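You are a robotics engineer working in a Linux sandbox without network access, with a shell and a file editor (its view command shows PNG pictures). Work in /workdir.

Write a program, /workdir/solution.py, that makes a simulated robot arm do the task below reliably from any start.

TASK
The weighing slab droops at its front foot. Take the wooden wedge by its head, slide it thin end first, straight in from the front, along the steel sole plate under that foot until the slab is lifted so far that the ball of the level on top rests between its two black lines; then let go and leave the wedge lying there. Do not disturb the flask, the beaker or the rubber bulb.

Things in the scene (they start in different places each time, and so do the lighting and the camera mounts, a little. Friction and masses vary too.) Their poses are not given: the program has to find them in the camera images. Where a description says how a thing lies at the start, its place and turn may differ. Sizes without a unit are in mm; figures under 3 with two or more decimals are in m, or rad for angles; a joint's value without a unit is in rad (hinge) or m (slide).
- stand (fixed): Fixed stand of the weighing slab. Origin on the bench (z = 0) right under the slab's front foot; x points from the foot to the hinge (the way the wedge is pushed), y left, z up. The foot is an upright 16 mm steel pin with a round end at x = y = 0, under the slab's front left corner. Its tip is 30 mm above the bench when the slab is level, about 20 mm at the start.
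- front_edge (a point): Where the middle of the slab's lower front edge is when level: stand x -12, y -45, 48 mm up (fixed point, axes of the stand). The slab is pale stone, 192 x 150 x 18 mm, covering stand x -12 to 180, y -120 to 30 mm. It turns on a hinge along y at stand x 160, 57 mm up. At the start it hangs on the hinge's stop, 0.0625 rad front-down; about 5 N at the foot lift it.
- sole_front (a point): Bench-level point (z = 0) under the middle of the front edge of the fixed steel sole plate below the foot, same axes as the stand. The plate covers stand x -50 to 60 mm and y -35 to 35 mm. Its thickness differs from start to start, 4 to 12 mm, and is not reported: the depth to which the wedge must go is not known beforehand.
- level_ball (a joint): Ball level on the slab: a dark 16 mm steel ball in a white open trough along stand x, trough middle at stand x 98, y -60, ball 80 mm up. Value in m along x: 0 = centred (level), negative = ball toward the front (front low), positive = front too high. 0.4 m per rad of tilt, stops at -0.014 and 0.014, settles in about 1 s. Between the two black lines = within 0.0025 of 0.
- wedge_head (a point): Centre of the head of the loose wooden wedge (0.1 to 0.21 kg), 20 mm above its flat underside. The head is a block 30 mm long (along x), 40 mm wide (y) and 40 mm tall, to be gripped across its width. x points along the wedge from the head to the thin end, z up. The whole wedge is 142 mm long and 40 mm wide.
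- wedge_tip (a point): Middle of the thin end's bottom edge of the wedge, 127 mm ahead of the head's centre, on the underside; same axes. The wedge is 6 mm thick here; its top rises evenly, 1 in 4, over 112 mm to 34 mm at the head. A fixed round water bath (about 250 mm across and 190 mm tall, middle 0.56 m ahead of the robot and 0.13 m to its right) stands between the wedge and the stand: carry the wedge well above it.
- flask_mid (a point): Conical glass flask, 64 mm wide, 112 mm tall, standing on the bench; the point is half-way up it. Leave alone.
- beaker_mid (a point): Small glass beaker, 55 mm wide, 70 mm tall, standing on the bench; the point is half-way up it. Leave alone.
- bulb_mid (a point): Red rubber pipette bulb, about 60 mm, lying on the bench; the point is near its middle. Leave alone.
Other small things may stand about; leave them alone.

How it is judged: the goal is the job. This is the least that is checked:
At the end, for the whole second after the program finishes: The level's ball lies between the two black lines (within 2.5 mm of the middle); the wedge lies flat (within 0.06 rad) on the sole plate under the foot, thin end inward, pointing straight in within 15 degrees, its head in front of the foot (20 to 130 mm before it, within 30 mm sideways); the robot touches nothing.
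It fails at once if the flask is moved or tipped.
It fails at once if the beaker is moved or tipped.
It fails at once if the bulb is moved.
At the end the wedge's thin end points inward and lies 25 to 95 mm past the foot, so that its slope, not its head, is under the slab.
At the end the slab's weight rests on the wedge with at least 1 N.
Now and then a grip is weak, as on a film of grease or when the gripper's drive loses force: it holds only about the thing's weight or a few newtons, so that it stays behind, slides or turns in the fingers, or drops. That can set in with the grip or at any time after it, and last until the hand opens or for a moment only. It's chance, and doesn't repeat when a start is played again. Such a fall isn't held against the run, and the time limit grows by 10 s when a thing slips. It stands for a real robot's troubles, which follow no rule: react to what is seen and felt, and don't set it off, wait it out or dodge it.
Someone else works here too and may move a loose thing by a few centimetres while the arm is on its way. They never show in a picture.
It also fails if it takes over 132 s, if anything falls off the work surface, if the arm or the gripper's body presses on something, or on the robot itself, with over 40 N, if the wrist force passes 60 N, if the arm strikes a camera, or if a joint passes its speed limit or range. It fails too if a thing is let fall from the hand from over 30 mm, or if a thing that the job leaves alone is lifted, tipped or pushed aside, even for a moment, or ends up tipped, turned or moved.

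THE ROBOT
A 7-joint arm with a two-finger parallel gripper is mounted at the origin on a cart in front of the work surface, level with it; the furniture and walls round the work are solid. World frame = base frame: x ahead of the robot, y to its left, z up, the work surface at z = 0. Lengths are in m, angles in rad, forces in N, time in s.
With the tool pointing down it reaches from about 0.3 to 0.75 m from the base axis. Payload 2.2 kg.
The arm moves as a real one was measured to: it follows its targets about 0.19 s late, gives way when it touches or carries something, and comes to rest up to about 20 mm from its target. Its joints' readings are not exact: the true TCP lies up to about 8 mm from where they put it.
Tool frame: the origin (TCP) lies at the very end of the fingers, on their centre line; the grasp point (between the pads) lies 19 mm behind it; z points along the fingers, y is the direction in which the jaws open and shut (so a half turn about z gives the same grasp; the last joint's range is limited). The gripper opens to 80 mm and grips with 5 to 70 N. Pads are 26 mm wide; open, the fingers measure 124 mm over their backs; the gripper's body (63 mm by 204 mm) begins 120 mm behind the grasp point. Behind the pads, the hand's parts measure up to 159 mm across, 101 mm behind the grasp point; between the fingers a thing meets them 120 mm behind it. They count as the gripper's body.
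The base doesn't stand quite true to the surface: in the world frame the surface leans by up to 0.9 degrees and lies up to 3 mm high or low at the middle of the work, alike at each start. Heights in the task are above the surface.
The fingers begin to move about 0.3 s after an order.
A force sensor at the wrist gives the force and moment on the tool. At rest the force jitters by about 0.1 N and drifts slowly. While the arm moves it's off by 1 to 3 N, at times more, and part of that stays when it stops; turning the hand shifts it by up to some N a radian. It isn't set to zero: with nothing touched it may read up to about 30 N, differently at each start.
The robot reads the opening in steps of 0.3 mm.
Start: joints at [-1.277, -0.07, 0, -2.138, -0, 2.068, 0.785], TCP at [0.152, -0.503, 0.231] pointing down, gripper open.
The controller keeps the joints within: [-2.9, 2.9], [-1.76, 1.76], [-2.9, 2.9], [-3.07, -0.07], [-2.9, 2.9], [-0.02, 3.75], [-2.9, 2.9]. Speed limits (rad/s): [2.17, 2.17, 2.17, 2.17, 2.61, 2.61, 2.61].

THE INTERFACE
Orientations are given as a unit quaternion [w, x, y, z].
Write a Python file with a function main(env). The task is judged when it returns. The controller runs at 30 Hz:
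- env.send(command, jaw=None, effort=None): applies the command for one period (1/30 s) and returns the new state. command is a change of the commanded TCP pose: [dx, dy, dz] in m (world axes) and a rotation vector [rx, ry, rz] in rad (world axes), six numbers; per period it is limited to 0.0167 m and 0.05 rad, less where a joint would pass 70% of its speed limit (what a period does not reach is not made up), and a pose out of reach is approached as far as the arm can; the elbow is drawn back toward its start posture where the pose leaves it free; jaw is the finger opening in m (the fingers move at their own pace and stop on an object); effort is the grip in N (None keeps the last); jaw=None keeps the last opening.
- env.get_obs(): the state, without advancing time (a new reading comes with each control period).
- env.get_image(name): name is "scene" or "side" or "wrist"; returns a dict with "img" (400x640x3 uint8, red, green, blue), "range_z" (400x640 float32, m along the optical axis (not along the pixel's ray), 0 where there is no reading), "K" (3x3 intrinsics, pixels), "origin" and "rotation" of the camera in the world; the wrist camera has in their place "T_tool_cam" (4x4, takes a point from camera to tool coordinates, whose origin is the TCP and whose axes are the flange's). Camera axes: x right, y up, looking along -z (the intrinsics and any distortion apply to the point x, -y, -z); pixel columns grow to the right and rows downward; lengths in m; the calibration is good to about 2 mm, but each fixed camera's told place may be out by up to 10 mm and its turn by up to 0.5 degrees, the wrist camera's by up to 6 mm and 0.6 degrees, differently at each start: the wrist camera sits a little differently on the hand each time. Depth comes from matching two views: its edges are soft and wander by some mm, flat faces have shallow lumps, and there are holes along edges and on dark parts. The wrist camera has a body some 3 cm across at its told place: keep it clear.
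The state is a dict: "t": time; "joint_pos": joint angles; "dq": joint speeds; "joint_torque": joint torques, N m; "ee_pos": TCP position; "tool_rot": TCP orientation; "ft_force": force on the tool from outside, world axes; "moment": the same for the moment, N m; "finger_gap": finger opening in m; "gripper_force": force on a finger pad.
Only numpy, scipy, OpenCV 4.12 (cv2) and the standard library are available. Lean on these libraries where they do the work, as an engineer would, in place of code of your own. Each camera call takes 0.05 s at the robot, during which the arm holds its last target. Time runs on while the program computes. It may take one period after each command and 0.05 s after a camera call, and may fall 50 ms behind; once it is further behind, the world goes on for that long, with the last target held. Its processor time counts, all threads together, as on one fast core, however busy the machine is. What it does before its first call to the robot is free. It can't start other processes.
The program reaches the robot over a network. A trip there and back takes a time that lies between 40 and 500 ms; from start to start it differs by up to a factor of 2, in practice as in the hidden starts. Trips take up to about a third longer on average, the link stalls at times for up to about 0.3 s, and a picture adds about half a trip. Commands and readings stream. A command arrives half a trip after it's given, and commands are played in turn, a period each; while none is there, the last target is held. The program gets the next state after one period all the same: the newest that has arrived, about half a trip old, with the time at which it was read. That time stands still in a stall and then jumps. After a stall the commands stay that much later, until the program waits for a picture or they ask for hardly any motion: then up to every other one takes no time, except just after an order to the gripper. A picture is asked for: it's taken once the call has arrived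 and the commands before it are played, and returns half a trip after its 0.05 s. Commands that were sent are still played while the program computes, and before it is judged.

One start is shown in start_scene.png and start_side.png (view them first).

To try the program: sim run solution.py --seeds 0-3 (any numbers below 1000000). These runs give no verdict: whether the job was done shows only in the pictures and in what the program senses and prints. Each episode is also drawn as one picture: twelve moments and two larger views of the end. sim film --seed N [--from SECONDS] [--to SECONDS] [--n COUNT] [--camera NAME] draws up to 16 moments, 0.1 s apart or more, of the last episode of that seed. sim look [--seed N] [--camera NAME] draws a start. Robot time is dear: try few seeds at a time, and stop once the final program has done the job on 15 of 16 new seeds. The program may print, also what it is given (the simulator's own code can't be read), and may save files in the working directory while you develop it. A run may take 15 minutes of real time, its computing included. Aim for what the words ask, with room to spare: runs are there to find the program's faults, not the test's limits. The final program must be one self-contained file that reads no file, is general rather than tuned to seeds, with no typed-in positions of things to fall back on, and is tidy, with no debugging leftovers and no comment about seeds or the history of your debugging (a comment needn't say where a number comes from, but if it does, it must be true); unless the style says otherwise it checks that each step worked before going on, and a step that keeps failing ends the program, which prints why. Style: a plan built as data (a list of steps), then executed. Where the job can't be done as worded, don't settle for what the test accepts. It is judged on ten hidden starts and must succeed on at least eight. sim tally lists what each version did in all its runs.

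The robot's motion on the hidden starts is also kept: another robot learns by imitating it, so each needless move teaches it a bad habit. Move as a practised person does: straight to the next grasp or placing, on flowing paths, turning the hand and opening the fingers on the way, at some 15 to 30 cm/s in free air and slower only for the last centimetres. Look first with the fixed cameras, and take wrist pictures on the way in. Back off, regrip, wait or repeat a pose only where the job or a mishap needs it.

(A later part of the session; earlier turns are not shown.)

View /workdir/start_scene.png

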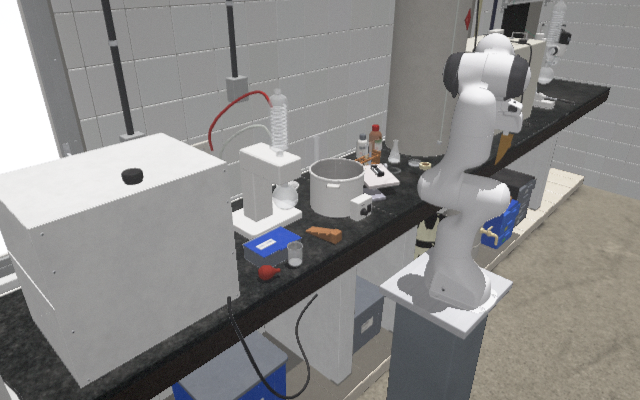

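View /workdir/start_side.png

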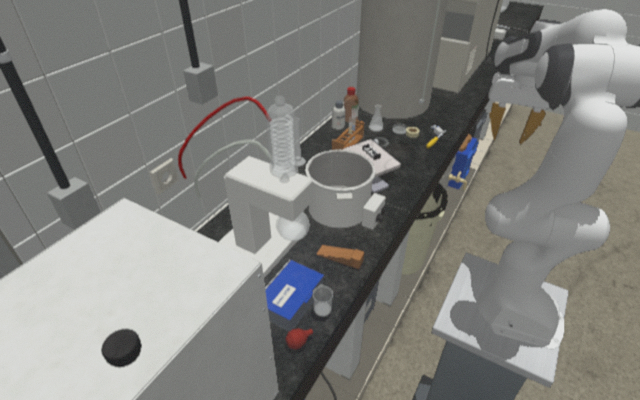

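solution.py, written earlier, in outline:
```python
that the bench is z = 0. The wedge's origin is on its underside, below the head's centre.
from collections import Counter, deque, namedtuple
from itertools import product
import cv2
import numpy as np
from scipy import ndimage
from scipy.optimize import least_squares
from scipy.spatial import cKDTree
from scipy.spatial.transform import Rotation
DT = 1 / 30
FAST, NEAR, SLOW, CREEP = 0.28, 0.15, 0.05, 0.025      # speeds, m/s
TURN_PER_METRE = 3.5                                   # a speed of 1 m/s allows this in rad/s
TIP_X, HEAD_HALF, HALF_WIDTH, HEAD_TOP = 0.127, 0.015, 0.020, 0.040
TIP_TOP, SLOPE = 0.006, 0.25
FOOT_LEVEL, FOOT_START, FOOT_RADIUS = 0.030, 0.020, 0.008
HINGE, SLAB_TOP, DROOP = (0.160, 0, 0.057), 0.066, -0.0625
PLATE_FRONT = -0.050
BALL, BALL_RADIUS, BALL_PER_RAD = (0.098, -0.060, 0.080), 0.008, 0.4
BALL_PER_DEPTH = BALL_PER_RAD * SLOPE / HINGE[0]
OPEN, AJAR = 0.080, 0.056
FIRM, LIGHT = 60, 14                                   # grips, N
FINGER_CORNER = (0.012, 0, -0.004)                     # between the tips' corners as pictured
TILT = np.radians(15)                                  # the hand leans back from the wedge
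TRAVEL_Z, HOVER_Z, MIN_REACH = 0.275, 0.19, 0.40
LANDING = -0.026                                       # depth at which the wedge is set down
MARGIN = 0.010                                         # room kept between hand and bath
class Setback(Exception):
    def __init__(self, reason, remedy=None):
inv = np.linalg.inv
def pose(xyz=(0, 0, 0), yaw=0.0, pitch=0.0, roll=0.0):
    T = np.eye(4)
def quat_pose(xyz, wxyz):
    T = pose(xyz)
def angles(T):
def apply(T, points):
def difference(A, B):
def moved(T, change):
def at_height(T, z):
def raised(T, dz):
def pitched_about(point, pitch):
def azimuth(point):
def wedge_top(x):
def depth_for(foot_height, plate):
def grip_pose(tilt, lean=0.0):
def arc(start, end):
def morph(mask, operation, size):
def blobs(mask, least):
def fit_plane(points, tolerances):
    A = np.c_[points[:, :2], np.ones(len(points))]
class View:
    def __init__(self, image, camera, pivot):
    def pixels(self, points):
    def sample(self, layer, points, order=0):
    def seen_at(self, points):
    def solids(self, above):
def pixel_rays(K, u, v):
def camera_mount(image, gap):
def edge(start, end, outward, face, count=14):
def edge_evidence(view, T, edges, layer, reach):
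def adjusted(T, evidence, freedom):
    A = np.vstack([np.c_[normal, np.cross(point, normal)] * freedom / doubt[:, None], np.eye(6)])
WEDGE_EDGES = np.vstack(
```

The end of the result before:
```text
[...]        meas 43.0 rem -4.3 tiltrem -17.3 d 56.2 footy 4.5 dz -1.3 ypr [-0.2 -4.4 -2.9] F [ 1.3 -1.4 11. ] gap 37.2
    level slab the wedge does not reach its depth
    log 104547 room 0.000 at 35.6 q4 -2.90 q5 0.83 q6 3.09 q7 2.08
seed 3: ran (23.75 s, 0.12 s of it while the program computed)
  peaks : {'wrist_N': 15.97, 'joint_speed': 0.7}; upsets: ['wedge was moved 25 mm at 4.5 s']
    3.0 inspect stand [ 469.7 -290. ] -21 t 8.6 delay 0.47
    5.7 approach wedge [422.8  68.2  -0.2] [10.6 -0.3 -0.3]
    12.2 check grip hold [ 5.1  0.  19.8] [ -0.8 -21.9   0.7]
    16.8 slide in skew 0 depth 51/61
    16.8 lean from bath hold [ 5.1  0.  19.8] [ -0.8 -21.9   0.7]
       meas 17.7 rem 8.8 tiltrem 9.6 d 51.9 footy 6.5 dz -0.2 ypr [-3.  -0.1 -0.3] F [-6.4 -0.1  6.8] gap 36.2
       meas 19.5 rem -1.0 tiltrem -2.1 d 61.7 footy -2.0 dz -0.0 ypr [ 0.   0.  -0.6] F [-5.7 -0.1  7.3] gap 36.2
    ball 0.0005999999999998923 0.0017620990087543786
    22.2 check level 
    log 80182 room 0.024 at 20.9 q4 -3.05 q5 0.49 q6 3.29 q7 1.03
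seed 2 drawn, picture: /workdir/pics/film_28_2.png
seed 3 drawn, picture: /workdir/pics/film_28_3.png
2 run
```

```bash
cd /workdir; cat > lg.py <<'E'
from solution import *
import pickle,sys
np.set_printoptions(precision=1,suppress=True,linewidth=200,sign=' ',floatmode='fixed')
D=pickle.load(open(f'd/s_{sys.argv[1]}.pkl','rb'));a,b,n=float(sys.argv[2]),float(sys.argv[3]),int(sys.argv[4]);S=D['stand'];R=S[:3,:3].T;F0=D['log'][0][3]['ft_force']
ev={i:n for n,i in D['ev']};f=lambda x:' '.join('%6.1f'%v for v in x)+' |'
for i,(g,tr,lv,s) in enumerate(D['log']):
    if a<s['t']<b:
        if i in ev:print('-- end',ev[i])
        if i%n==0:
            e=difference(quat_pose(s['ee_pos'],s['tool_rot']),g)
            print('%.2f'%s['t'],f(apply(inv(S),moved(g,lv)[:3,3])*1e3),f(R@e[:3]*1e3),f(np.degrees(R@e[3:])),f(R@tr[:3]*1e3),f(np.degrees(R@tr[3:])),f(R@(s['ft_force']-F0)),'%.1f %.0f'%(s['finger_gap']*1e3,s['gripper_force']))
im=[w['img'][...,::-1] for w in D['im'] if w['name']=='wrist'][:9];im+=[im[0]*0]*(-len(im)%3)
cv2.imwrite('a.png',np.vstack([np.hstack(im[i:i+3]) for i in range(0,len(im),3)]))
E
python3 lg.py 80182 5 20 5; python3 lg.py 104547 17 31 6
```

View /workdir/a.png

View /workdir/pics/film_28_2.png

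```text
5.01 -173.6  304.4   99.9 |   -3.6   -7.6   68.9 |   -0.8   -0.7    0.0 |   -2.8   -2.0    2.9 |   -0.2   -0.3    0.6 |   -0.3    0.4   -0.1 | 80.0 0
5.22 -173.6  304.4   99.9 |   -6.1   -9.7   20.7 |   -0.8   -0.4    0.4 |   -2.8   -2.0    2.9 |   -0.2   -0.3    0.6 |   -0.3   -1.6   -1.5 | 80.0 0
-- end approach wedge
5.85 -173.6  304.8  103.0 |   -6.1   -8.2    1.6 |   -0.5    0.3    0.3 |   -0.5    0.9    2.7 |    0.0   -0.4    0.4 |   -0.3   -0.0   -0.5 | 80.0 0
6.03 -174.0  308.2   91.0 |   -5.7  -11.6   13.6 |   -0.5    0.4   -1.4 |    1.2    3.1    2.6 |    0.2   -0.5    0.3 |   -0.3   -0.2   -0.2 | 80.0 0
6.18 -174.1  314.3   68.2 |   -5.1  -17.5   36.8 |   -0.5    0.6   -4.3 |    2.2    4.3    2.5 |    0.2   -0.5    0.2 |   -0.2   -0.3   -0.2 | 80.0 0
6.36 -171.3  318.7   45.7 |   -5.3  -19.5   59.1 |   -0.3    0.1   -5.4 |    2.1    4.6    2.2 |    0.2   -0.4    0.1 |   -0.7    0.0   -0.1 | 80.0 0
6.53 -168.1  320.7   31.6 |   -6.0  -13.5   63.4 |    0.2   -0.4   -4.3 |    1.6    4.1    2.5 |    0.2   -0.1   -0.1 |   -1.3   -0.3    0.3 | 80.0 0
6.67 -166.1  321.9   23.2 |   -7.1   -8.3   55.2 |    0.4   -0.7   -2.6 |    1.4    3.5    2.4 |    0.1    0.1   -0.0 |   -0.7    0.5   -0.1 | 80.0 0
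6.86 -164.4  322.9   16.0 |  -10.9   -5.1   36.1 |   -0.1   -0.5   -0.1 |    1.6    3.2    2.6 |    0.0    0.1    0.0 |   -1.0    0.6   -1.5 | 80.0 0
7.01 -163.6  323.3   13.0 |  -11.3   -6.2   23.5 |   -0.5   -0.1    0.7 |    2.8    3.9    3.0 |    0.2    0.1   -0.1 |    0.1   -0.2   -1.0 | 80.0 0
7.21 -163.6  323.3   12.8 |   -7.6   -5.3   13.2 |   -0.8    0.0    1.0 |    4.2    5.1    3.3 |    0.3    0.0   -0.3 |   -0.3   -0.1   -0.5 | 80.0 0
7.32 -163.6  323.3   12.8 |   -6.4   -3.8    9.2 |   -0.8    0.1    1.0 |    4.6    5.6    3.5 |    0.4    0.0   -0.4 |   -0.8   -0.5   -0.6 | 80.0 0
7.53 -163.6  323.3   12.8 |   -4.4   -0.9    4.6 |   -0.5    0.2    0.7 |    4.9    5.1    3.5 |    0.5    0.0   -0.5 |    0.1   -0.1   -0.7 | 80.0 0
7.71 -163.6  323.3   12.8 |   -1.4   -1.4    4.1 |   -0.3    0.2    0.3 |    4.9    4.9    3.5 |    0.5    0.0   -0.5 |   -0.5   -0.3   -0.3 | 80.0 0
7.85 -163.6  323.3   12.8 |    0.1   -2.0    4.2 |   -0.2    0.2    0.1 |    4.9    4.9    3.5 |    0.5    0.0   -0.5 |   -0.4   -0.5   -0.4 | 80.0 0
8.04 -163.6  323.3   12.8 |    0.6   -2.2    4.4 |   -0.2    0.1    0.1 |    4.9    4.9    3.5 |    0.5    0.0   -0.5 |   -0.6   -0.2   -0.3 | 80.0 0
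8.18 -163.6  323.3   12.8 |    0.6   -2.2    4.4 |   -0.2    0.1    0.1 |    4.9    4.9    3.5 |    0.5    0.0   -0.5 |   -0.4   -0.5   -0.4 | 80.0 0
8.37 -163.6  323.3   12.8 |    0.6   -2.1    4.4 |   -0.2    0.1    0.1 |    4.9    4.9    3.5 |    0.5    0.0   -0.5 |   -0.6   -0.4   -0.4 | 68.4 0
8.52 -163.6  323.3   12.8 |    0.6   -2.1    4.4 |   -0.2    0.1    0.1 |    4.9    4.9    3.5 |    0.5    0.0   -0.5 |   -0.5   -0.2   -0.4 | 53.5 0
8.70 -163.6  323.3   12.8 |    0.5   -1.9    4.4 |   -0.2    0.1    0.1 |    4.9    4.9    3.5 |    0.5    0.0   -0.5 |   -0.8   -0.5   -0.2 | 37.5 60
-- end grip wedge
8.87 -163.6  323.3   13.0 |    0.5   -1.9    4.2 |   -0.2    0.1    0.1 |    4.8    5.3    2.6 |    0.5   -0.0   -0.5 |   -1.2   -0.6    0.4 | 37.5 60
9.00 -163.5  322.8   19.7 |    0.4   -1.5   -2.5 |   -0.2    0.1    0.1 |    4.6    6.0    1.1 |    0.6   -0.1   -0.5 |   -1.0   -0.6    0.6 | 37.5 60
9.21 -165.4  317.6   42.9 |    2.3    3.8  -25.7 |   -0.1    0.0    0.1 |    4.5    6.3    0.2 |    0.6   -0.1   -0.6 |   -1.1   -0.7    0.8 | 37.5 60
9.38 -172.0  304.0   79.5 |    9.1   17.4  -62.4 |   -0.2    0.1    0.1 |    4.3    6.8   -0.4 |    0.7   -0.1   -0.6 |   -0.7   -0.6   -0.3 | 37.5 60
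9.54 -175.2  297.8  124.0 |   13.7   25.0 -106.1 |    0.5    0.5   -1.3 |    4.1    6.9    0.3 |    0.6   -0.2   -0.4 |   -0.6   -0.4   -1.9 | 37.5 60
9.68 -175.3  297.6  170.6 |   15.9   26.2 -146.1 |    1.0    0.8   -1.6 |    3.2    6.4    0.4 |    0.3   -0.3    0.1 |   -0.5   -0.4   -2.5 | 37.5 60
9.86 -174.2  293.4  214.8 |   15.6   23.9 -162.4 |    0.6    1.1   -0.9 |    2.6    6.1    0.2 |    0.2   -0.4    0.2 |   -0.1   -0.5   -2.7 | 37.5 60
10.02 -167.8  269.0  247.4 |    8.7   39.8 -151.9 |    0.1    0.8    2.0 |    1.6    5.7   -0.3 |    0.2   -0.5    0.3 |   -0.7    0.1   -3.0 | 37.5 60
10.18 -158.8  230.0  268.2 |   -4.9   74.0 -122.7 |   -0.2    0.2    6.4 |    0.5    5.0   -0.4 |    0.3   -0.5    0.3 |   -1.2   -0.4   -2.6 | 36.2 60
10.35 -152.5  185.8  274.8 |  -14.9  115.8  -81.8 |   -0.0   -0.2   10.9 |   -0.2    4.6   -0.4 |    0.3   -0.5    0.4 |   -1.3    0.3   -1.5 | 36.2 60
10.51 -147.4  139.4  275.0 |  -19.5  150.8  -45.9 |    0.7   -0.4   14.3 |   -0.6    4.4   -0.6 |    0.2   -0.4    0.6 |   -2.3    1.7   -0.5 | 36.2 60
10.70 -143.0   94.1  272.3 |  -15.1  156.0  -16.0 |    1.0   -0.6   14.8 |   -1.0    4.3   -0.4 |    0.1   -0.3    0.7 |   -0.1    0.5   -1.2 | 36.2 60
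10.88 -142.5   55.5  253.3 |   -7.3  146.4   12.5 |    1.0   -0.6   14.1 |   -1.4    4.7    0.1 |   -0.0   -0.3    0.9 |   -0.7    0.1   -1.6 | 36.2 60
11.02 -145.0   23.4  222.8 |    0.4  138.3   44.5 |    0.9   -0.6   13.6 |   -1.7    4.6    0.8 |   -0.1   -0.2    0.9 |   -0.3   -0.3   -1.0 | 36.2 60
11.20 -146.5    5.6  205.2 |    5.2  105.5   61.1 |    0.9   -0.6   10.5 |   -2.0    4.3    1.4 |   -0.2   -0.2    1.0 |   -0.2    1.1   -0.9 | 36.2 60
11.33 -146.7    3.4  203.0 |    2.5   75.1   57.1 |    0.9   -0.2    7.3 |   -2.0    4.3    2.0 |   -0.3   -0.2    1.0 |   -1.2   -0.6   -0.1 | 36.2 60
-- end carry wedge
11.53 -146.7    3.4  203.0 |   -1.5   36.8   29.4 |    1.0   -0.0    3.2 |   -2.0    4.3    2.0 |   -0.3   -0.2    1.0 |   -1.2   -0.5   -1.3 | 36.2 60
-- end check grip
12.27 -146.7    3.4  198.5 |   -5.5   10.3   -2.1 |    0.9    0.6    0.3 |   -0.9    2.2    2.5 |   -0.5   -0.3    1.0 |   -0.6   -0.1   -1.6 | 36.2 60
12.43 -146.0    3.8  186.1 |   -6.2    9.8   10.4 |    0.9    1.6    0.4 |    1.1   -1.4    3.4 |   -0.8   -0.5    0.9 |   -0.3    0.0   -1.8 | 36.2 60
12.59 -144.0    5.0  148.2 |   -8.0    8.4   48.3 |    0.9    4.6    0.7 |    2.1   -3.4    3.8 |   -1.0   -0.6    0.8 |   -0.6    0.3   -2.1 | 36.2 60
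12.77 -142.6    5.9  110.8 |   -6.5    4.6   86.3 |    0.7    6.0    0.8 |    2.8   -5.0    3.7 |   -1.1   -0.7    0.8 |   -0.3   -0.3   -0.6 | 36.2 60
12.93 -142.4    6.0   84.1 |   -1.0    1.4  100.9 |    0.2    4.2    0.6 |    2.1   -5.3    3.4 |   -1.2   -0.4    0.8 |    0.7    0.9   -0.3 | 36.2 60
13.08 -142.4    6.0   61.2 |    1.3    1.6   95.8 |   -0.2    1.9    0.4 |    1.3   -5.3    3.4 |   -1.1   -0.1    0.8 |    0.0   -0.2   -0.7 | 36.2 60
13.27 -142.4    6.0   47.2 |   -2.4   -0.5   69.1 |   -0.5    0.1    0.1 |    1.1   -5.3    3.5 |   -1.0   -0.0    0.8 |   -1.4   -1.2   -3.2 | 36.2 60
13.43 -142.4    6.0   38.6 |   -5.8   -2.7   50.7 |   -0.6    0.1    0.0 |    2.0   -5.0    3.4 |   -1.0   -0.1    0.8 |   -0.9   -0.9   -1.1 | 36.2 60
13.54 -141.3    6.0   31.3 |   -6.6   -2.6   42.5 |   -0.5    0.1    0.1 |    3.3   -4.5    3.4 |   -0.9   -0.2    0.8 |   -1.0   -1.0   -3.3 | 36.2 60
13.77 -135.8    5.9   28.5 |  -14.2   -1.0   21.8 |   -0.2    0.5    0.1 |    4.5   -4.2    3.6 |   -0.9   -0.3    0.7 |   -0.7   -1.1   -1.2 | 36.2 60
13.93 -127.6    5.8   28.4 |  -22.7    0.1   12.0 |    0.1    0.5    0.1 |    6.2   -4.4    3.5 |   -0.9   -0.4    0.7 |   -0.9   -0.1   -1.7 | 36.2 60
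14.10 -119.3    5.7   28.4 |  -28.9    0.3    5.3 |    0.2    0.4    0.1 |    7.5   -4.6    3.6 |   -1.0   -0.4    0.7 |   -1.4    0.0   -1.9 | 36.2 60
14.27 -111.0    5.6   28.4 |  -31.2   -0.8    2.3 |   -0.1    0.4    1.0 |    7.3   -4.4    3.7 |   -1.0   -0.5    0.5 |   -1.2   -0.1   -1.9 | 36.2 60
14.43 -102.6    5.5   28.4 |  -29.7   -1.7    2.0 |   -0.1    0.2    1.3 |    5.9   -3.7    3.2 |   -0.9   -0.5    0.1 |   -0.3    0.6   -1.6 | 36.2 60
14.60  -94.3    5.3   28.4 |  -28.2   -2.1    1.6 |   -0.0    0.1    1.2 |    6.0   -3.0    2.6 |   -0.9   -0.5   -0.2 |   -0.4   -0.7   -1.6 | 36.2 60
14.76  -86.0    5.2   28.4 |  -28.2   -1.4    1.1 |   -0.1   -0.0    1.4 |    6.5   -2.8    2.4 |   -0.9   -0.5   -0.3 |   -0.5    0.6   -1.4 | 36.2 60
14.93  -77.6    5.1   28.4 |  -29.0   -0.4   -0.2 |    0.3   -0.1    0.3 |    6.8   -2.8    2.7 |   -0.9   -0.5   -0.4 |   -1.4   -0.6    0.2 | 36.2 60
14.93  -69.9    5.0   28.4 |  -36.4   -0.2   -0.2 |    0.4   -0.1    0.2 |    6.8   -3.0    3.1 |   -1.1   -0.5   -0.2 |   -1.5   -0.6    0.7 | 36.2 60
15.27  -66.0    5.0   28.4 |  -23.9   -1.2   -0.7 |   -0.3   -0.3   -0.9 |    6.5   -2.9    3.4 |   -1.1   -0.4    0.0 |   -9.5    0.6   12.4 | 36.2 60
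15.43  -65.7    4.9   28.4 |  -19.5   -1.5    1.7 |   -0.8   -0.6   -1.0 |    6.5   -2.2    2.8 |   -0.8   -0.3    0.2 |   -6.8    2.0    8.2 | 36.2 60
15.57  -65.7    4.9   28.4 |  -15.7   -2.9    2.2 |   -1.2   -0.7   -1.1 |    6.5   -1.6    2.0 |   -0.7   -0.2    0.3 |   -7.0    1.4    7.4 | 36.2 60
15.75  -65.7    4.9   28.4 |  -10.2   -3.8    3.3 |   -1.5   -0.7   -1.0 |    6.8   -0.6    1.1 |   -0.6   -0.2    0.3 |   -6.2    0.2    5.2 | 36.2 60
15.93  -65.7    4.9   28.4 |   -8.1   -3.9    3.6 |   -1.6   -0.5   -0.8 |    8.4    0.1    0.4 |   -0.4   -0.1    0.4 |   -5.8   -0.6    3.9 | 36.2 60
16.07  -65.7    4.9   28.4 |   -7.9   -3.9    3.6 |   -1.5   -0.4   -0.7 |   10.8    0.4    0.2 |   -0.3   -0.1    0.4 |   -5.7   -0.6    3.3 | 36.2 60
16.26  -65.7    4.9   28.4 |   -7.9   -3.9    3.5 |   -1.5   -0.4   -0.7 |   12.5    1.5   -0.8 |   -0.1   -0.0    0.5 |   -5.8   -0.9    4.3 | 36.2 60
16.43  -65.7    4.9   28.4 |   -7.5   -3.8    3.5 |   -1.5   -0.4   -0.7 |   13.6    2.4   -1.7 |    0.1    0.0    0.6 |   -6.5   -0.3    5.1 | 36.2 60
16.60  -65.7    4.9   28.4 |   -6.0   -3.9    3.5 |   -1.4   -0.4   -0.7 |   14.9    3.2   -2.3 |    0.3    0.0    0.7 |   -6.8    0.2    5.1 | 36.2 60
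16.73  -65.7    4.9   28.4 |   -4.3   -3.9    3.5 |   -1.3   -0.4   -0.7 |   15.7    3.9   -3.0 |    0.4    0.1    0.7 |   -6.3   -0.4    5.6 | 36.2 60
-- end lean from bath
16.93  -65.7    4.9   28.4 |   -1.6   -3.6    3.5 |   -1.1   -0.4   -0.7 |   15.8    4.1   -3.1 |    0.4    0.1    0.8 |   -6.6    0.2    6.2 | 36.2 60
17.72  -65.7    4.9   24.8 |    3.2   -2.7    3.5 |   -0.7   -0.6   -0.7 |   15.4    4.4   -3.5 |    0.4    0.1    0.8 |   -6.7   -0.3    6.9 | 36.2 60
17.90  -64.0    5.0   25.3 |    1.5   -2.7    3.0 |   -0.7   -0.5   -1.0 |   14.2    5.4   -4.9 |    0.5    0.2    0.9 |   -6.4   -0.4    6.9 | 36.2 60
18.05  -60.1    5.0   26.5 |   -2.4   -2.7    1.8 |   -0.5   -0.4   -1.8 |   13.5    6.0   -5.6 |    0.6    0.3    1.0 |   -6.5   -0.3    6.9 | 36.2 60
18.22  -56.1    5.0   27.6 |   -6.4   -2.7    0.6 |   -0.3   -0.2   -2.5 |   13.0    6.4   -6.1 |    0.7    0.3    1.1 |   -6.6   -0.5    8.0 | 36.2 60
18.38  -53.6    5.1   28.4 |   -7.7   -2.3   -0.1 |   -0.3   -0.2   -2.7 |   12.7    7.0   -6.8 |    0.8    0.4    1.2 |   -5.7   -1.6    6.5 | 36.2 60
18.57  -53.5    5.1   28.4 |   -4.6   -0.8   -0.1 |   -0.2   -0.3   -2.1 |   12.7    7.2   -7.2 |    0.9    0.5    1.3 |   -5.4   -1.4    5.9 | 36.2 60
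18.71  -53.5    5.1   28.4 |   -1.8    0.6   -0.1 |   -0.2   -0.3   -1.4 |   12.9    6.9   -7.1 |    0.9    0.5    1.4 |   -5.9   -1.5    5.0 | 36.2 60
18.90  -53.5    5.1   28.4 |    0.9    1.9   -0.1 |   -0.2   -0.4   -0.8 |   12.9    6.7   -7.0 |    0.9    0.5    1.5 |   -5.6   -1.4    6.3 | 36.2 60
19.04  -53.5    5.1   28.4 |    1.5    2.0   -0.1 |   -0.2   -0.3   -0.6 |   12.9    6.7   -7.0 |    0.9    0.5    1.5 |   -5.8   -1.0    6.6 | 36.2 60
-- end level slab
19.71  -53.5    5.1   28.5 |    2.5    1.6   -0.2 |   -0.3   -0.2    0.0 |   12.9    6.7   -7.0 |    0.9    0.5    1.5 |   -5.7   -0.3    7.2 | 36.2 60
19.88  -53.5    5.1   28.5 |    2.5    1.6   -0.2 |   -0.3   -0.2    0.0 |   12.9    6.7   -7.0 |    0.9    0.5    1.5 |   -5.7   -0.1    7.3 | 36.2 60
17.70 -107.8  -14.3   28.8 |   -2.5   -1.9   -1.5 |   -0.3    0.3    0.1 |    7.6    4.5    2.3 |    0.6   -0.6   -0.5 |   -0.6    0.2   -2.3 | 37.8 60
17.88 -107.8  -14.3   28.8 |   -2.5   -1.9   -1.5 |   -0.3    0.3    0.1 |    7.6    4.5    2.3 |    0.6   -0.6   -0.5 |   -0.6    0.2   -2.1 | 37.8 60
18.08 -107.8  -14.3   28.8 |   -2.5   -1.9   -1.5 |   -0.3    0.3    0.1 |    7.6    4.5    2.3 |    0.6   -0.6   -0.5 |   -0.5    0.4   -2.1 | 37.8 60
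18.29 -107.8  -14.3   28.8 |   -2.5   -1.9   -1.5 |   -0.3    0.3    0.1 |    7.6    4.5    2.3 |    0.6   -0.6   -0.5 |   -0.6    0.2   -2.1 | 37.8 60
18.48 -107.8  -14.3   28.8 |   -2.0   -1.7   -1.2 |   -0.3    0.2    0.1 |    7.6    4.5    2.3 |    0.6   -0.6   -0.5 |   -0.7    0.4   -0.6 | 41.3 0
18.69 -108.0  -14.4   29.0 |    1.6   -0.7    0.9 |   -0.6   -0.4    0.0 |    7.5    5.0    2.1 |    0.7   -0.6   -0.6 |    0.2    0.2    0.4 | 55.4 0
18.88 -109.3  -15.1   30.1 |    3.4    0.1    0.0 |   -4.3   -2.0   -0.0 |    6.7    5.1    1.6 |    0.7   -0.5   -0.6 |   -0.3    0.3   -0.1 | 56.1 0
18.97 -111.4  -16.2   31.6 |    5.4    1.2   -1.6 |   -9.7   -4.4   -0.1 |    6.2    5.2    1.3 |    0.7   -0.5   -0.6 |   -0.4    0.4   -0.1 | 56.1 0
19.27 -112.6  -16.9   32.6 |    7.0    2.2   -2.3 |  -12.9   -5.8   -0.4 |    6.0    5.2    1.2 |    0.7   -0.4   -0.6 |   -0.2    0.1   -0.2 | 56.1 0
19.48 -112.7  -16.9   32.7 |    9.5    1.5   -1.8 |  -12.2   -5.3   -1.6 |    5.0    5.0    0.7 |    0.5   -0.5   -0.2 |   -2.5   -0.5    0.6 | 63.0 1
19.68 -112.7  -16.9   32.7 |    9.3    2.3   -3.1 |   -9.9   -3.9   -2.1 |    4.1    5.4    0.8 |    0.1   -0.6    0.0 |   -1.1   -0.6   -0.4 | 63.9 1
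19.90 -112.7  -16.9   32.7 |    9.8    3.6   -3.1 |   -7.4   -2.9   -2.1 |    2.8    4.7    1.3 |   -0.2   -0.8    0.3 |   -0.6    0.2   -0.0 | 63.9 0
20.06 -112.7  -16.9   32.7 |    8.3    2.2   -3.9 |   -6.0   -2.6   -1.8 |    1.1    4.0    2.3 |    0.1   -0.7    0.5 |   -0.6   -0.3    0.1 | 63.9 0
20.28 -112.7  -16.9   32.7 |    7.7    1.9   -4.2 |   -5.8   -2.7   -1.2 |   -0.2    3.8    3.6 |    1.1   -0.3    0.6 |   -0.3   -0.0   -0.3 | 63.9 0
20.48 -112.7  -16.9   32.7 |    6.9    4.8   -4.2 |   -5.8   -2.7   -0.8 |   -1.7    2.8    4.3 |    2.0    0.2    0.7 |   -0.5    0.5    0.1 | 63.9 0
20.65 -112.7  -16.9   32.7 |    6.6    6.2   -4.1 |   -5.9   -2.8   -0.5 |   -2.8    1.0    4.9 |    2.6    0.5    0.7 |   -0.4    0.3   -0.0 | 63.9 0
20.88 -112.7  -16.9   32.7 |    6.4    5.6   -4.2 |   -5.8   -2.8   -0.5 |   -4.1   -0.6    5.7 |    3.3    0.8    0.7 |   -0.2    0.1    0.0 | 63.9 0
21.07 -112.7  -16.9   32.7 |    5.9    3.5   -3.9 |   -5.2   -2.8   -0.6 |   -5.2   -0.7    6.7 |    3.8    1.0    0.8 |   -0.4    0.7    0.2 | 63.9 0
21.21 -112.7  -16.9   32.7 |    5.5    1.6   -3.4 |   -4.9   -2.9   -0.6 |   -6.3   -0.2    7.3 |    3.9    0.9    0.9 |   -0.7    0.1    0.4 | 63.9 0
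21.46 -112.7  -16.9   32.7 |    2.9   -2.1   -3.0 |   -4.3   -2.5   -0.5 |   -6.6   -0.1    7.5 |    3.9    0.9    0.9 |   -0.2   -0.0    0.1 | 63.9 0
21.70 -112.7  -16.9   32.7 |    0.6   -4.8   -2.2 |   -3.8   -2.1   -0.4 |   -6.6   -0.1    7.5 |    3.9    0.9    0.9 |   -0.2   -0.2    0.6 | 63.9 0
21.90 -112.7  -16.9   32.7 |   -0.3   -5.1   -1.0 |   -3.4   -2.0   -0.3 |   -6.6   -0.1    7.5 |    3.9    0.9    0.9 |    0.2   -0.2    0.2 | 63.9 0
22.00 -112.7  -16.9   32.7 |   -0.3   -4.5   -0.4 |   -3.3   -2.0   -0.3 |   -6.6   -0.1    7.5 |    3.9    0.9    0.9 |    0.2    0.1    0.1 | 63.9 0
22.29 -112.7  -16.9   32.7 |   -0.3   -3.4    0.2 |   -3.3   -2.1   -0.2 |   -6.6   -0.1    7.5 |    3.9    0.9    0.9 |   -0.4    0.4    0.2 | 63.0 0
22.43 -112.7  -16.9   32.7 |   -0.4   -3.4    0.2 |   -3.2   -2.1   -0.2 |   -6.6   -0.1    7.5 |    3.9    0.9    0.9 |   -0.3    0.1   -0.0 | 51.7 0
22.69 -112.7  -16.9   32.7 |   -0.6   -3.0    0.3 |   -3.2   -2.0   -0.1 |   -6.5    0.3    7.4 |    3.9    0.9    0.9 |   -0.2    0.1    0.1 | 40.0 14
22.84 -110.5  -15.9   32.7 |   -2.4   -3.4    1.2 |   -3.3   -2.2    0.2 |   -6.4    1.4    7.2 |    4.0    0.8    0.9 |   -0.4    0.4    0.7 | 39.7 7
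23.09 -105.9  -13.8   32.7 |   -6.7   -5.4    1.5 |   -3.4   -2.3    0.6 |   -6.5    1.8    6.6 |    4.0    0.7    0.9 |   -0.4    0.5    0.9 | 39.7 7
23.24 -101.4  -11.7   32.7 |  -11.3   -7.5    1.5 |   -3.6   -2.4    1.0 |   -6.6    2.0    6.2 |    4.1    0.7    0.9 |   -0.6    0.4    0.9 | 39.7 7
23.49  -96.8   -9.6   32.7 |  -15.9   -9.4    1.5 |   -3.7   -2.4    1.4 |   -6.6    2.2    6.1 |    4.1    0.6    1.0 |   -0.1    0.0    1.0 | 39.7 7
23.65  -92.3   -7.5   32.8 |  -20.4  -10.8    1.6 |   -3.8   -2.5    1.8 |   -6.6    2.1    6.0 |    4.1    0.6    1.0 |   -0.4    0.3    0.8 | 39.7 7
23.88  -87.8   -5.5   32.8 |  -22.9  -10.9    3.2 |   -3.8   -2.7    2.0 |   -6.4    2.1    5.5 |    4.2    0.6    1.0 |   -0.8   -0.0    0.7 | 39.7 7
24.09  -83.2   -3.4   32.8 |  -23.6  -11.2    5.8 |   -3.6   -2.9    2.3 |   -5.8    2.4    4.0 |    4.1    0.6    1.0 |   -1.1   -0.3    1.0 | 39.1 7
24.26  -79.0   -1.5   32.8 |  -24.2  -12.0    7.2 |   -3.6   -3.1    2.6 |   -5.1    3.0    1.9 |    4.1    0.6    0.9 |   -0.9   -0.8    0.9 | 38.7 7
24.49  -78.2   -1.1   32.8 |  -19.8  -10.7    7.5 |   -3.5   -3.2    2.7 |   -4.9    3.7    0.3 |    4.1    0.6    0.8 |   -2.5   -1.2    3.8 | 37.2 14
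24.67  -78.2   -1.1   32.8 |  -17.7   -8.9    8.1 |   -3.3   -3.1    2.6 |   -4.3    4.2   -0.7 |    4.1    0.7    0.6 |   -3.0   -1.5    3.6 | 37.2 14
24.89  -78.2   -1.1   32.8 |  -14.0   -6.3    8.5 |   -3.0   -2.9    2.2 |   -3.0    4.4   -1.7 |    4.1    0.7    0.4 |   -5.3   -1.0    6.4 | 37.2 14
25.06  -78.2   -1.1   32.8 |  -10.8   -4.5    8.4 |   -2.8   -2.8    1.9 |   -1.7    4.5   -2.7 |    4.1    0.7    0.3 |   -6.1   -1.0    7.4 | 36.9 15
25.27  -78.2   -1.1   32.8 |   -7.6   -3.1    8.2 |   -2.7   -2.8    1.7 |    0.0    5.1   -4.2 |    4.1    0.7    0.1 |   -5.4   -1.0    8.1 | 36.9 15
25.47  -78.2   -1.1   32.8 |   -6.3   -2.1    8.1 |   -2.6   -2.8    1.5 |    1.2    5.8   -6.3 |    4.0    0.7   -0.1 |   -5.8   -1.5    8.5 | 36.9 15
25.63  -78.2   -1.1   32.8 |   -5.4   -1.2    8.0 |   -2.6   -2.8    1.4 |    2.0    6.0   -8.0 |    4.0    0.8   -0.3 |   -5.4   -1.4    9.2 | 37.2 15
25.86  -78.2   -1.1   32.8 |   -4.2    0.0    7.7 |   -2.5   -2.7    1.2 |    2.5    5.5   -9.3 |    4.0    0.8   -0.4 |   -5.4   -1.6    9.4 | 37.2 15
26.08  -78.2   -1.1   32.8 |   -2.7    1.8    7.2 |   -2.4   -2.7    1.1 |    3.0    4.9  -10.5 |    4.0    0.8   -0.5 |   -5.5   -2.0   10.6 | 37.2 15
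26.27  -78.2   -1.1   32.8 |   -1.6    3.2    6.6 |   -2.3   -2.6    1.0 |    3.2    4.0  -11.8 |    3.9    0.8   -0.6 |   -6.2   -2.0   11.2 | 37.2 15
-- end lean from bath
26.37  -78.2   -1.1   32.8 |   -1.1    3.7    6.4 |   -2.3   -2.6    0.9 |    3.2    3.8  -12.3 |    3.9    0.8   -0.7 |   -6.3   -1.8   11.3 | 37.2 15
27.58  -78.1   -1.1   32.4 |   -0.3    5.0    4.7 |   -2.1   -2.4    0.7 |    3.2    2.7  -13.3 |    3.9    0.9   -0.7 |   -7.2   -1.1   13.6 | 37.2 15
27.73  -75.1   -0.7   33.5 |   -3.4    4.6    3.6 |   -1.8   -2.8    0.6 |    3.3    0.7  -15.1 |    3.9    0.9   -0.8 |   -7.2   -1.2   13.9 | 37.2 15
27.90  -70.5   -0.1   35.3 |   -8.0    4.0    1.8 |   -1.4   -3.3    0.6 |    3.4   -0.3  -16.1 |    3.8    0.9   -0.9 |   -7.1   -1.2   13.7 | 37.2 15
28.15  -65.9    0.6   37.0 |  -12.6    3.3   -0.1 |   -0.9   -3.9    0.5 |    3.4   -0.8  -16.5 |    3.8    0.9   -1.0 |   -7.3   -0.6   13.9 | 37.2 15
28.36  -61.2    1.2   38.8 |  -15.9    3.2   -1.8 |   -0.4   -4.4    0.1 |    3.9   -2.0  -17.4 |    3.8    1.0   -1.1 |   -7.9   -0.8   14.9 | 37.2 15
28.57  -58.0    1.6   40.0 |  -13.1    3.9   -1.1 |   -0.5   -4.9   -0.2 |    4.4   -3.6  -18.2 |    3.7    1.1   -1.1 |   -7.7   -0.1   15.3 | 37.2 15
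28.72  -57.9    1.6   40.1 |   -8.6    3.8    0.1 |   -0.8   -4.7   -0.2 |    4.3   -4.7  -19.0 |    3.5    1.3   -1.0 |   -6.1    0.7   13.3 | 37.2 15
28.98  -57.9    1.6   40.1 |   -2.6    3.2    0.1 |   -1.3   -3.8   -0.1 |    4.5   -5.2  -19.1 |    3.4    1.4   -1.0 |   -6.8    1.1   13.2 | 37.2 15
29.12  -57.9    1.6   40.1 |    0.7    2.6    0.0 |   -1.6   -3.2   -0.0 |    4.3   -5.4  -18.8 |    3.3    1.5   -1.0 |   -6.4    0.7   12.7 | 37.2 15
29.38  -57.9    1.6   40.1 |    3.9    2.1   -0.1 |   -1.8   -2.9   -0.0 |    4.3   -5.4  -18.8 |    3.3    1.5   -1.0 |   -6.8    0.7   14.2 | 37.2 15
30.31  -57.8    1.5   40.0 |    4.0    2.3   -0.1 |   -2.0   -2.4    0.1 |    2.2   -6.4  -18.8 |    3.2    1.6   -1.0 |   -6.7   -0.6   13.9 | 37.2 15
30.56  -57.5    1.0   40.0 |    3.7    2.7   -0.2 |   -1.5   -1.6    0.3 |    1.2   -7.0  -18.7 |    3.2    1.6   -1.0 |   -6.8   -0.4   13.9 | 37.2 15
30.63  -57.2    0.6   40.1 |    3.4    3.2   -0.2 |   -1.1   -0.7    0.4 |    0.7   -7.2  -18.7 |    3.1    1.7   -1.0 |   -7.0   -0.6   13.8 | 37.2 15
30.93  -57.0    0.1   40.1 |    3.2    3.6   -0.2 |   -0.7    0.2    0.6 |    0.3   -7.4  -18.7 |    3.1    1.7   -1.0 |   -7.0   -0.4   13.8 | 37.2 14
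```

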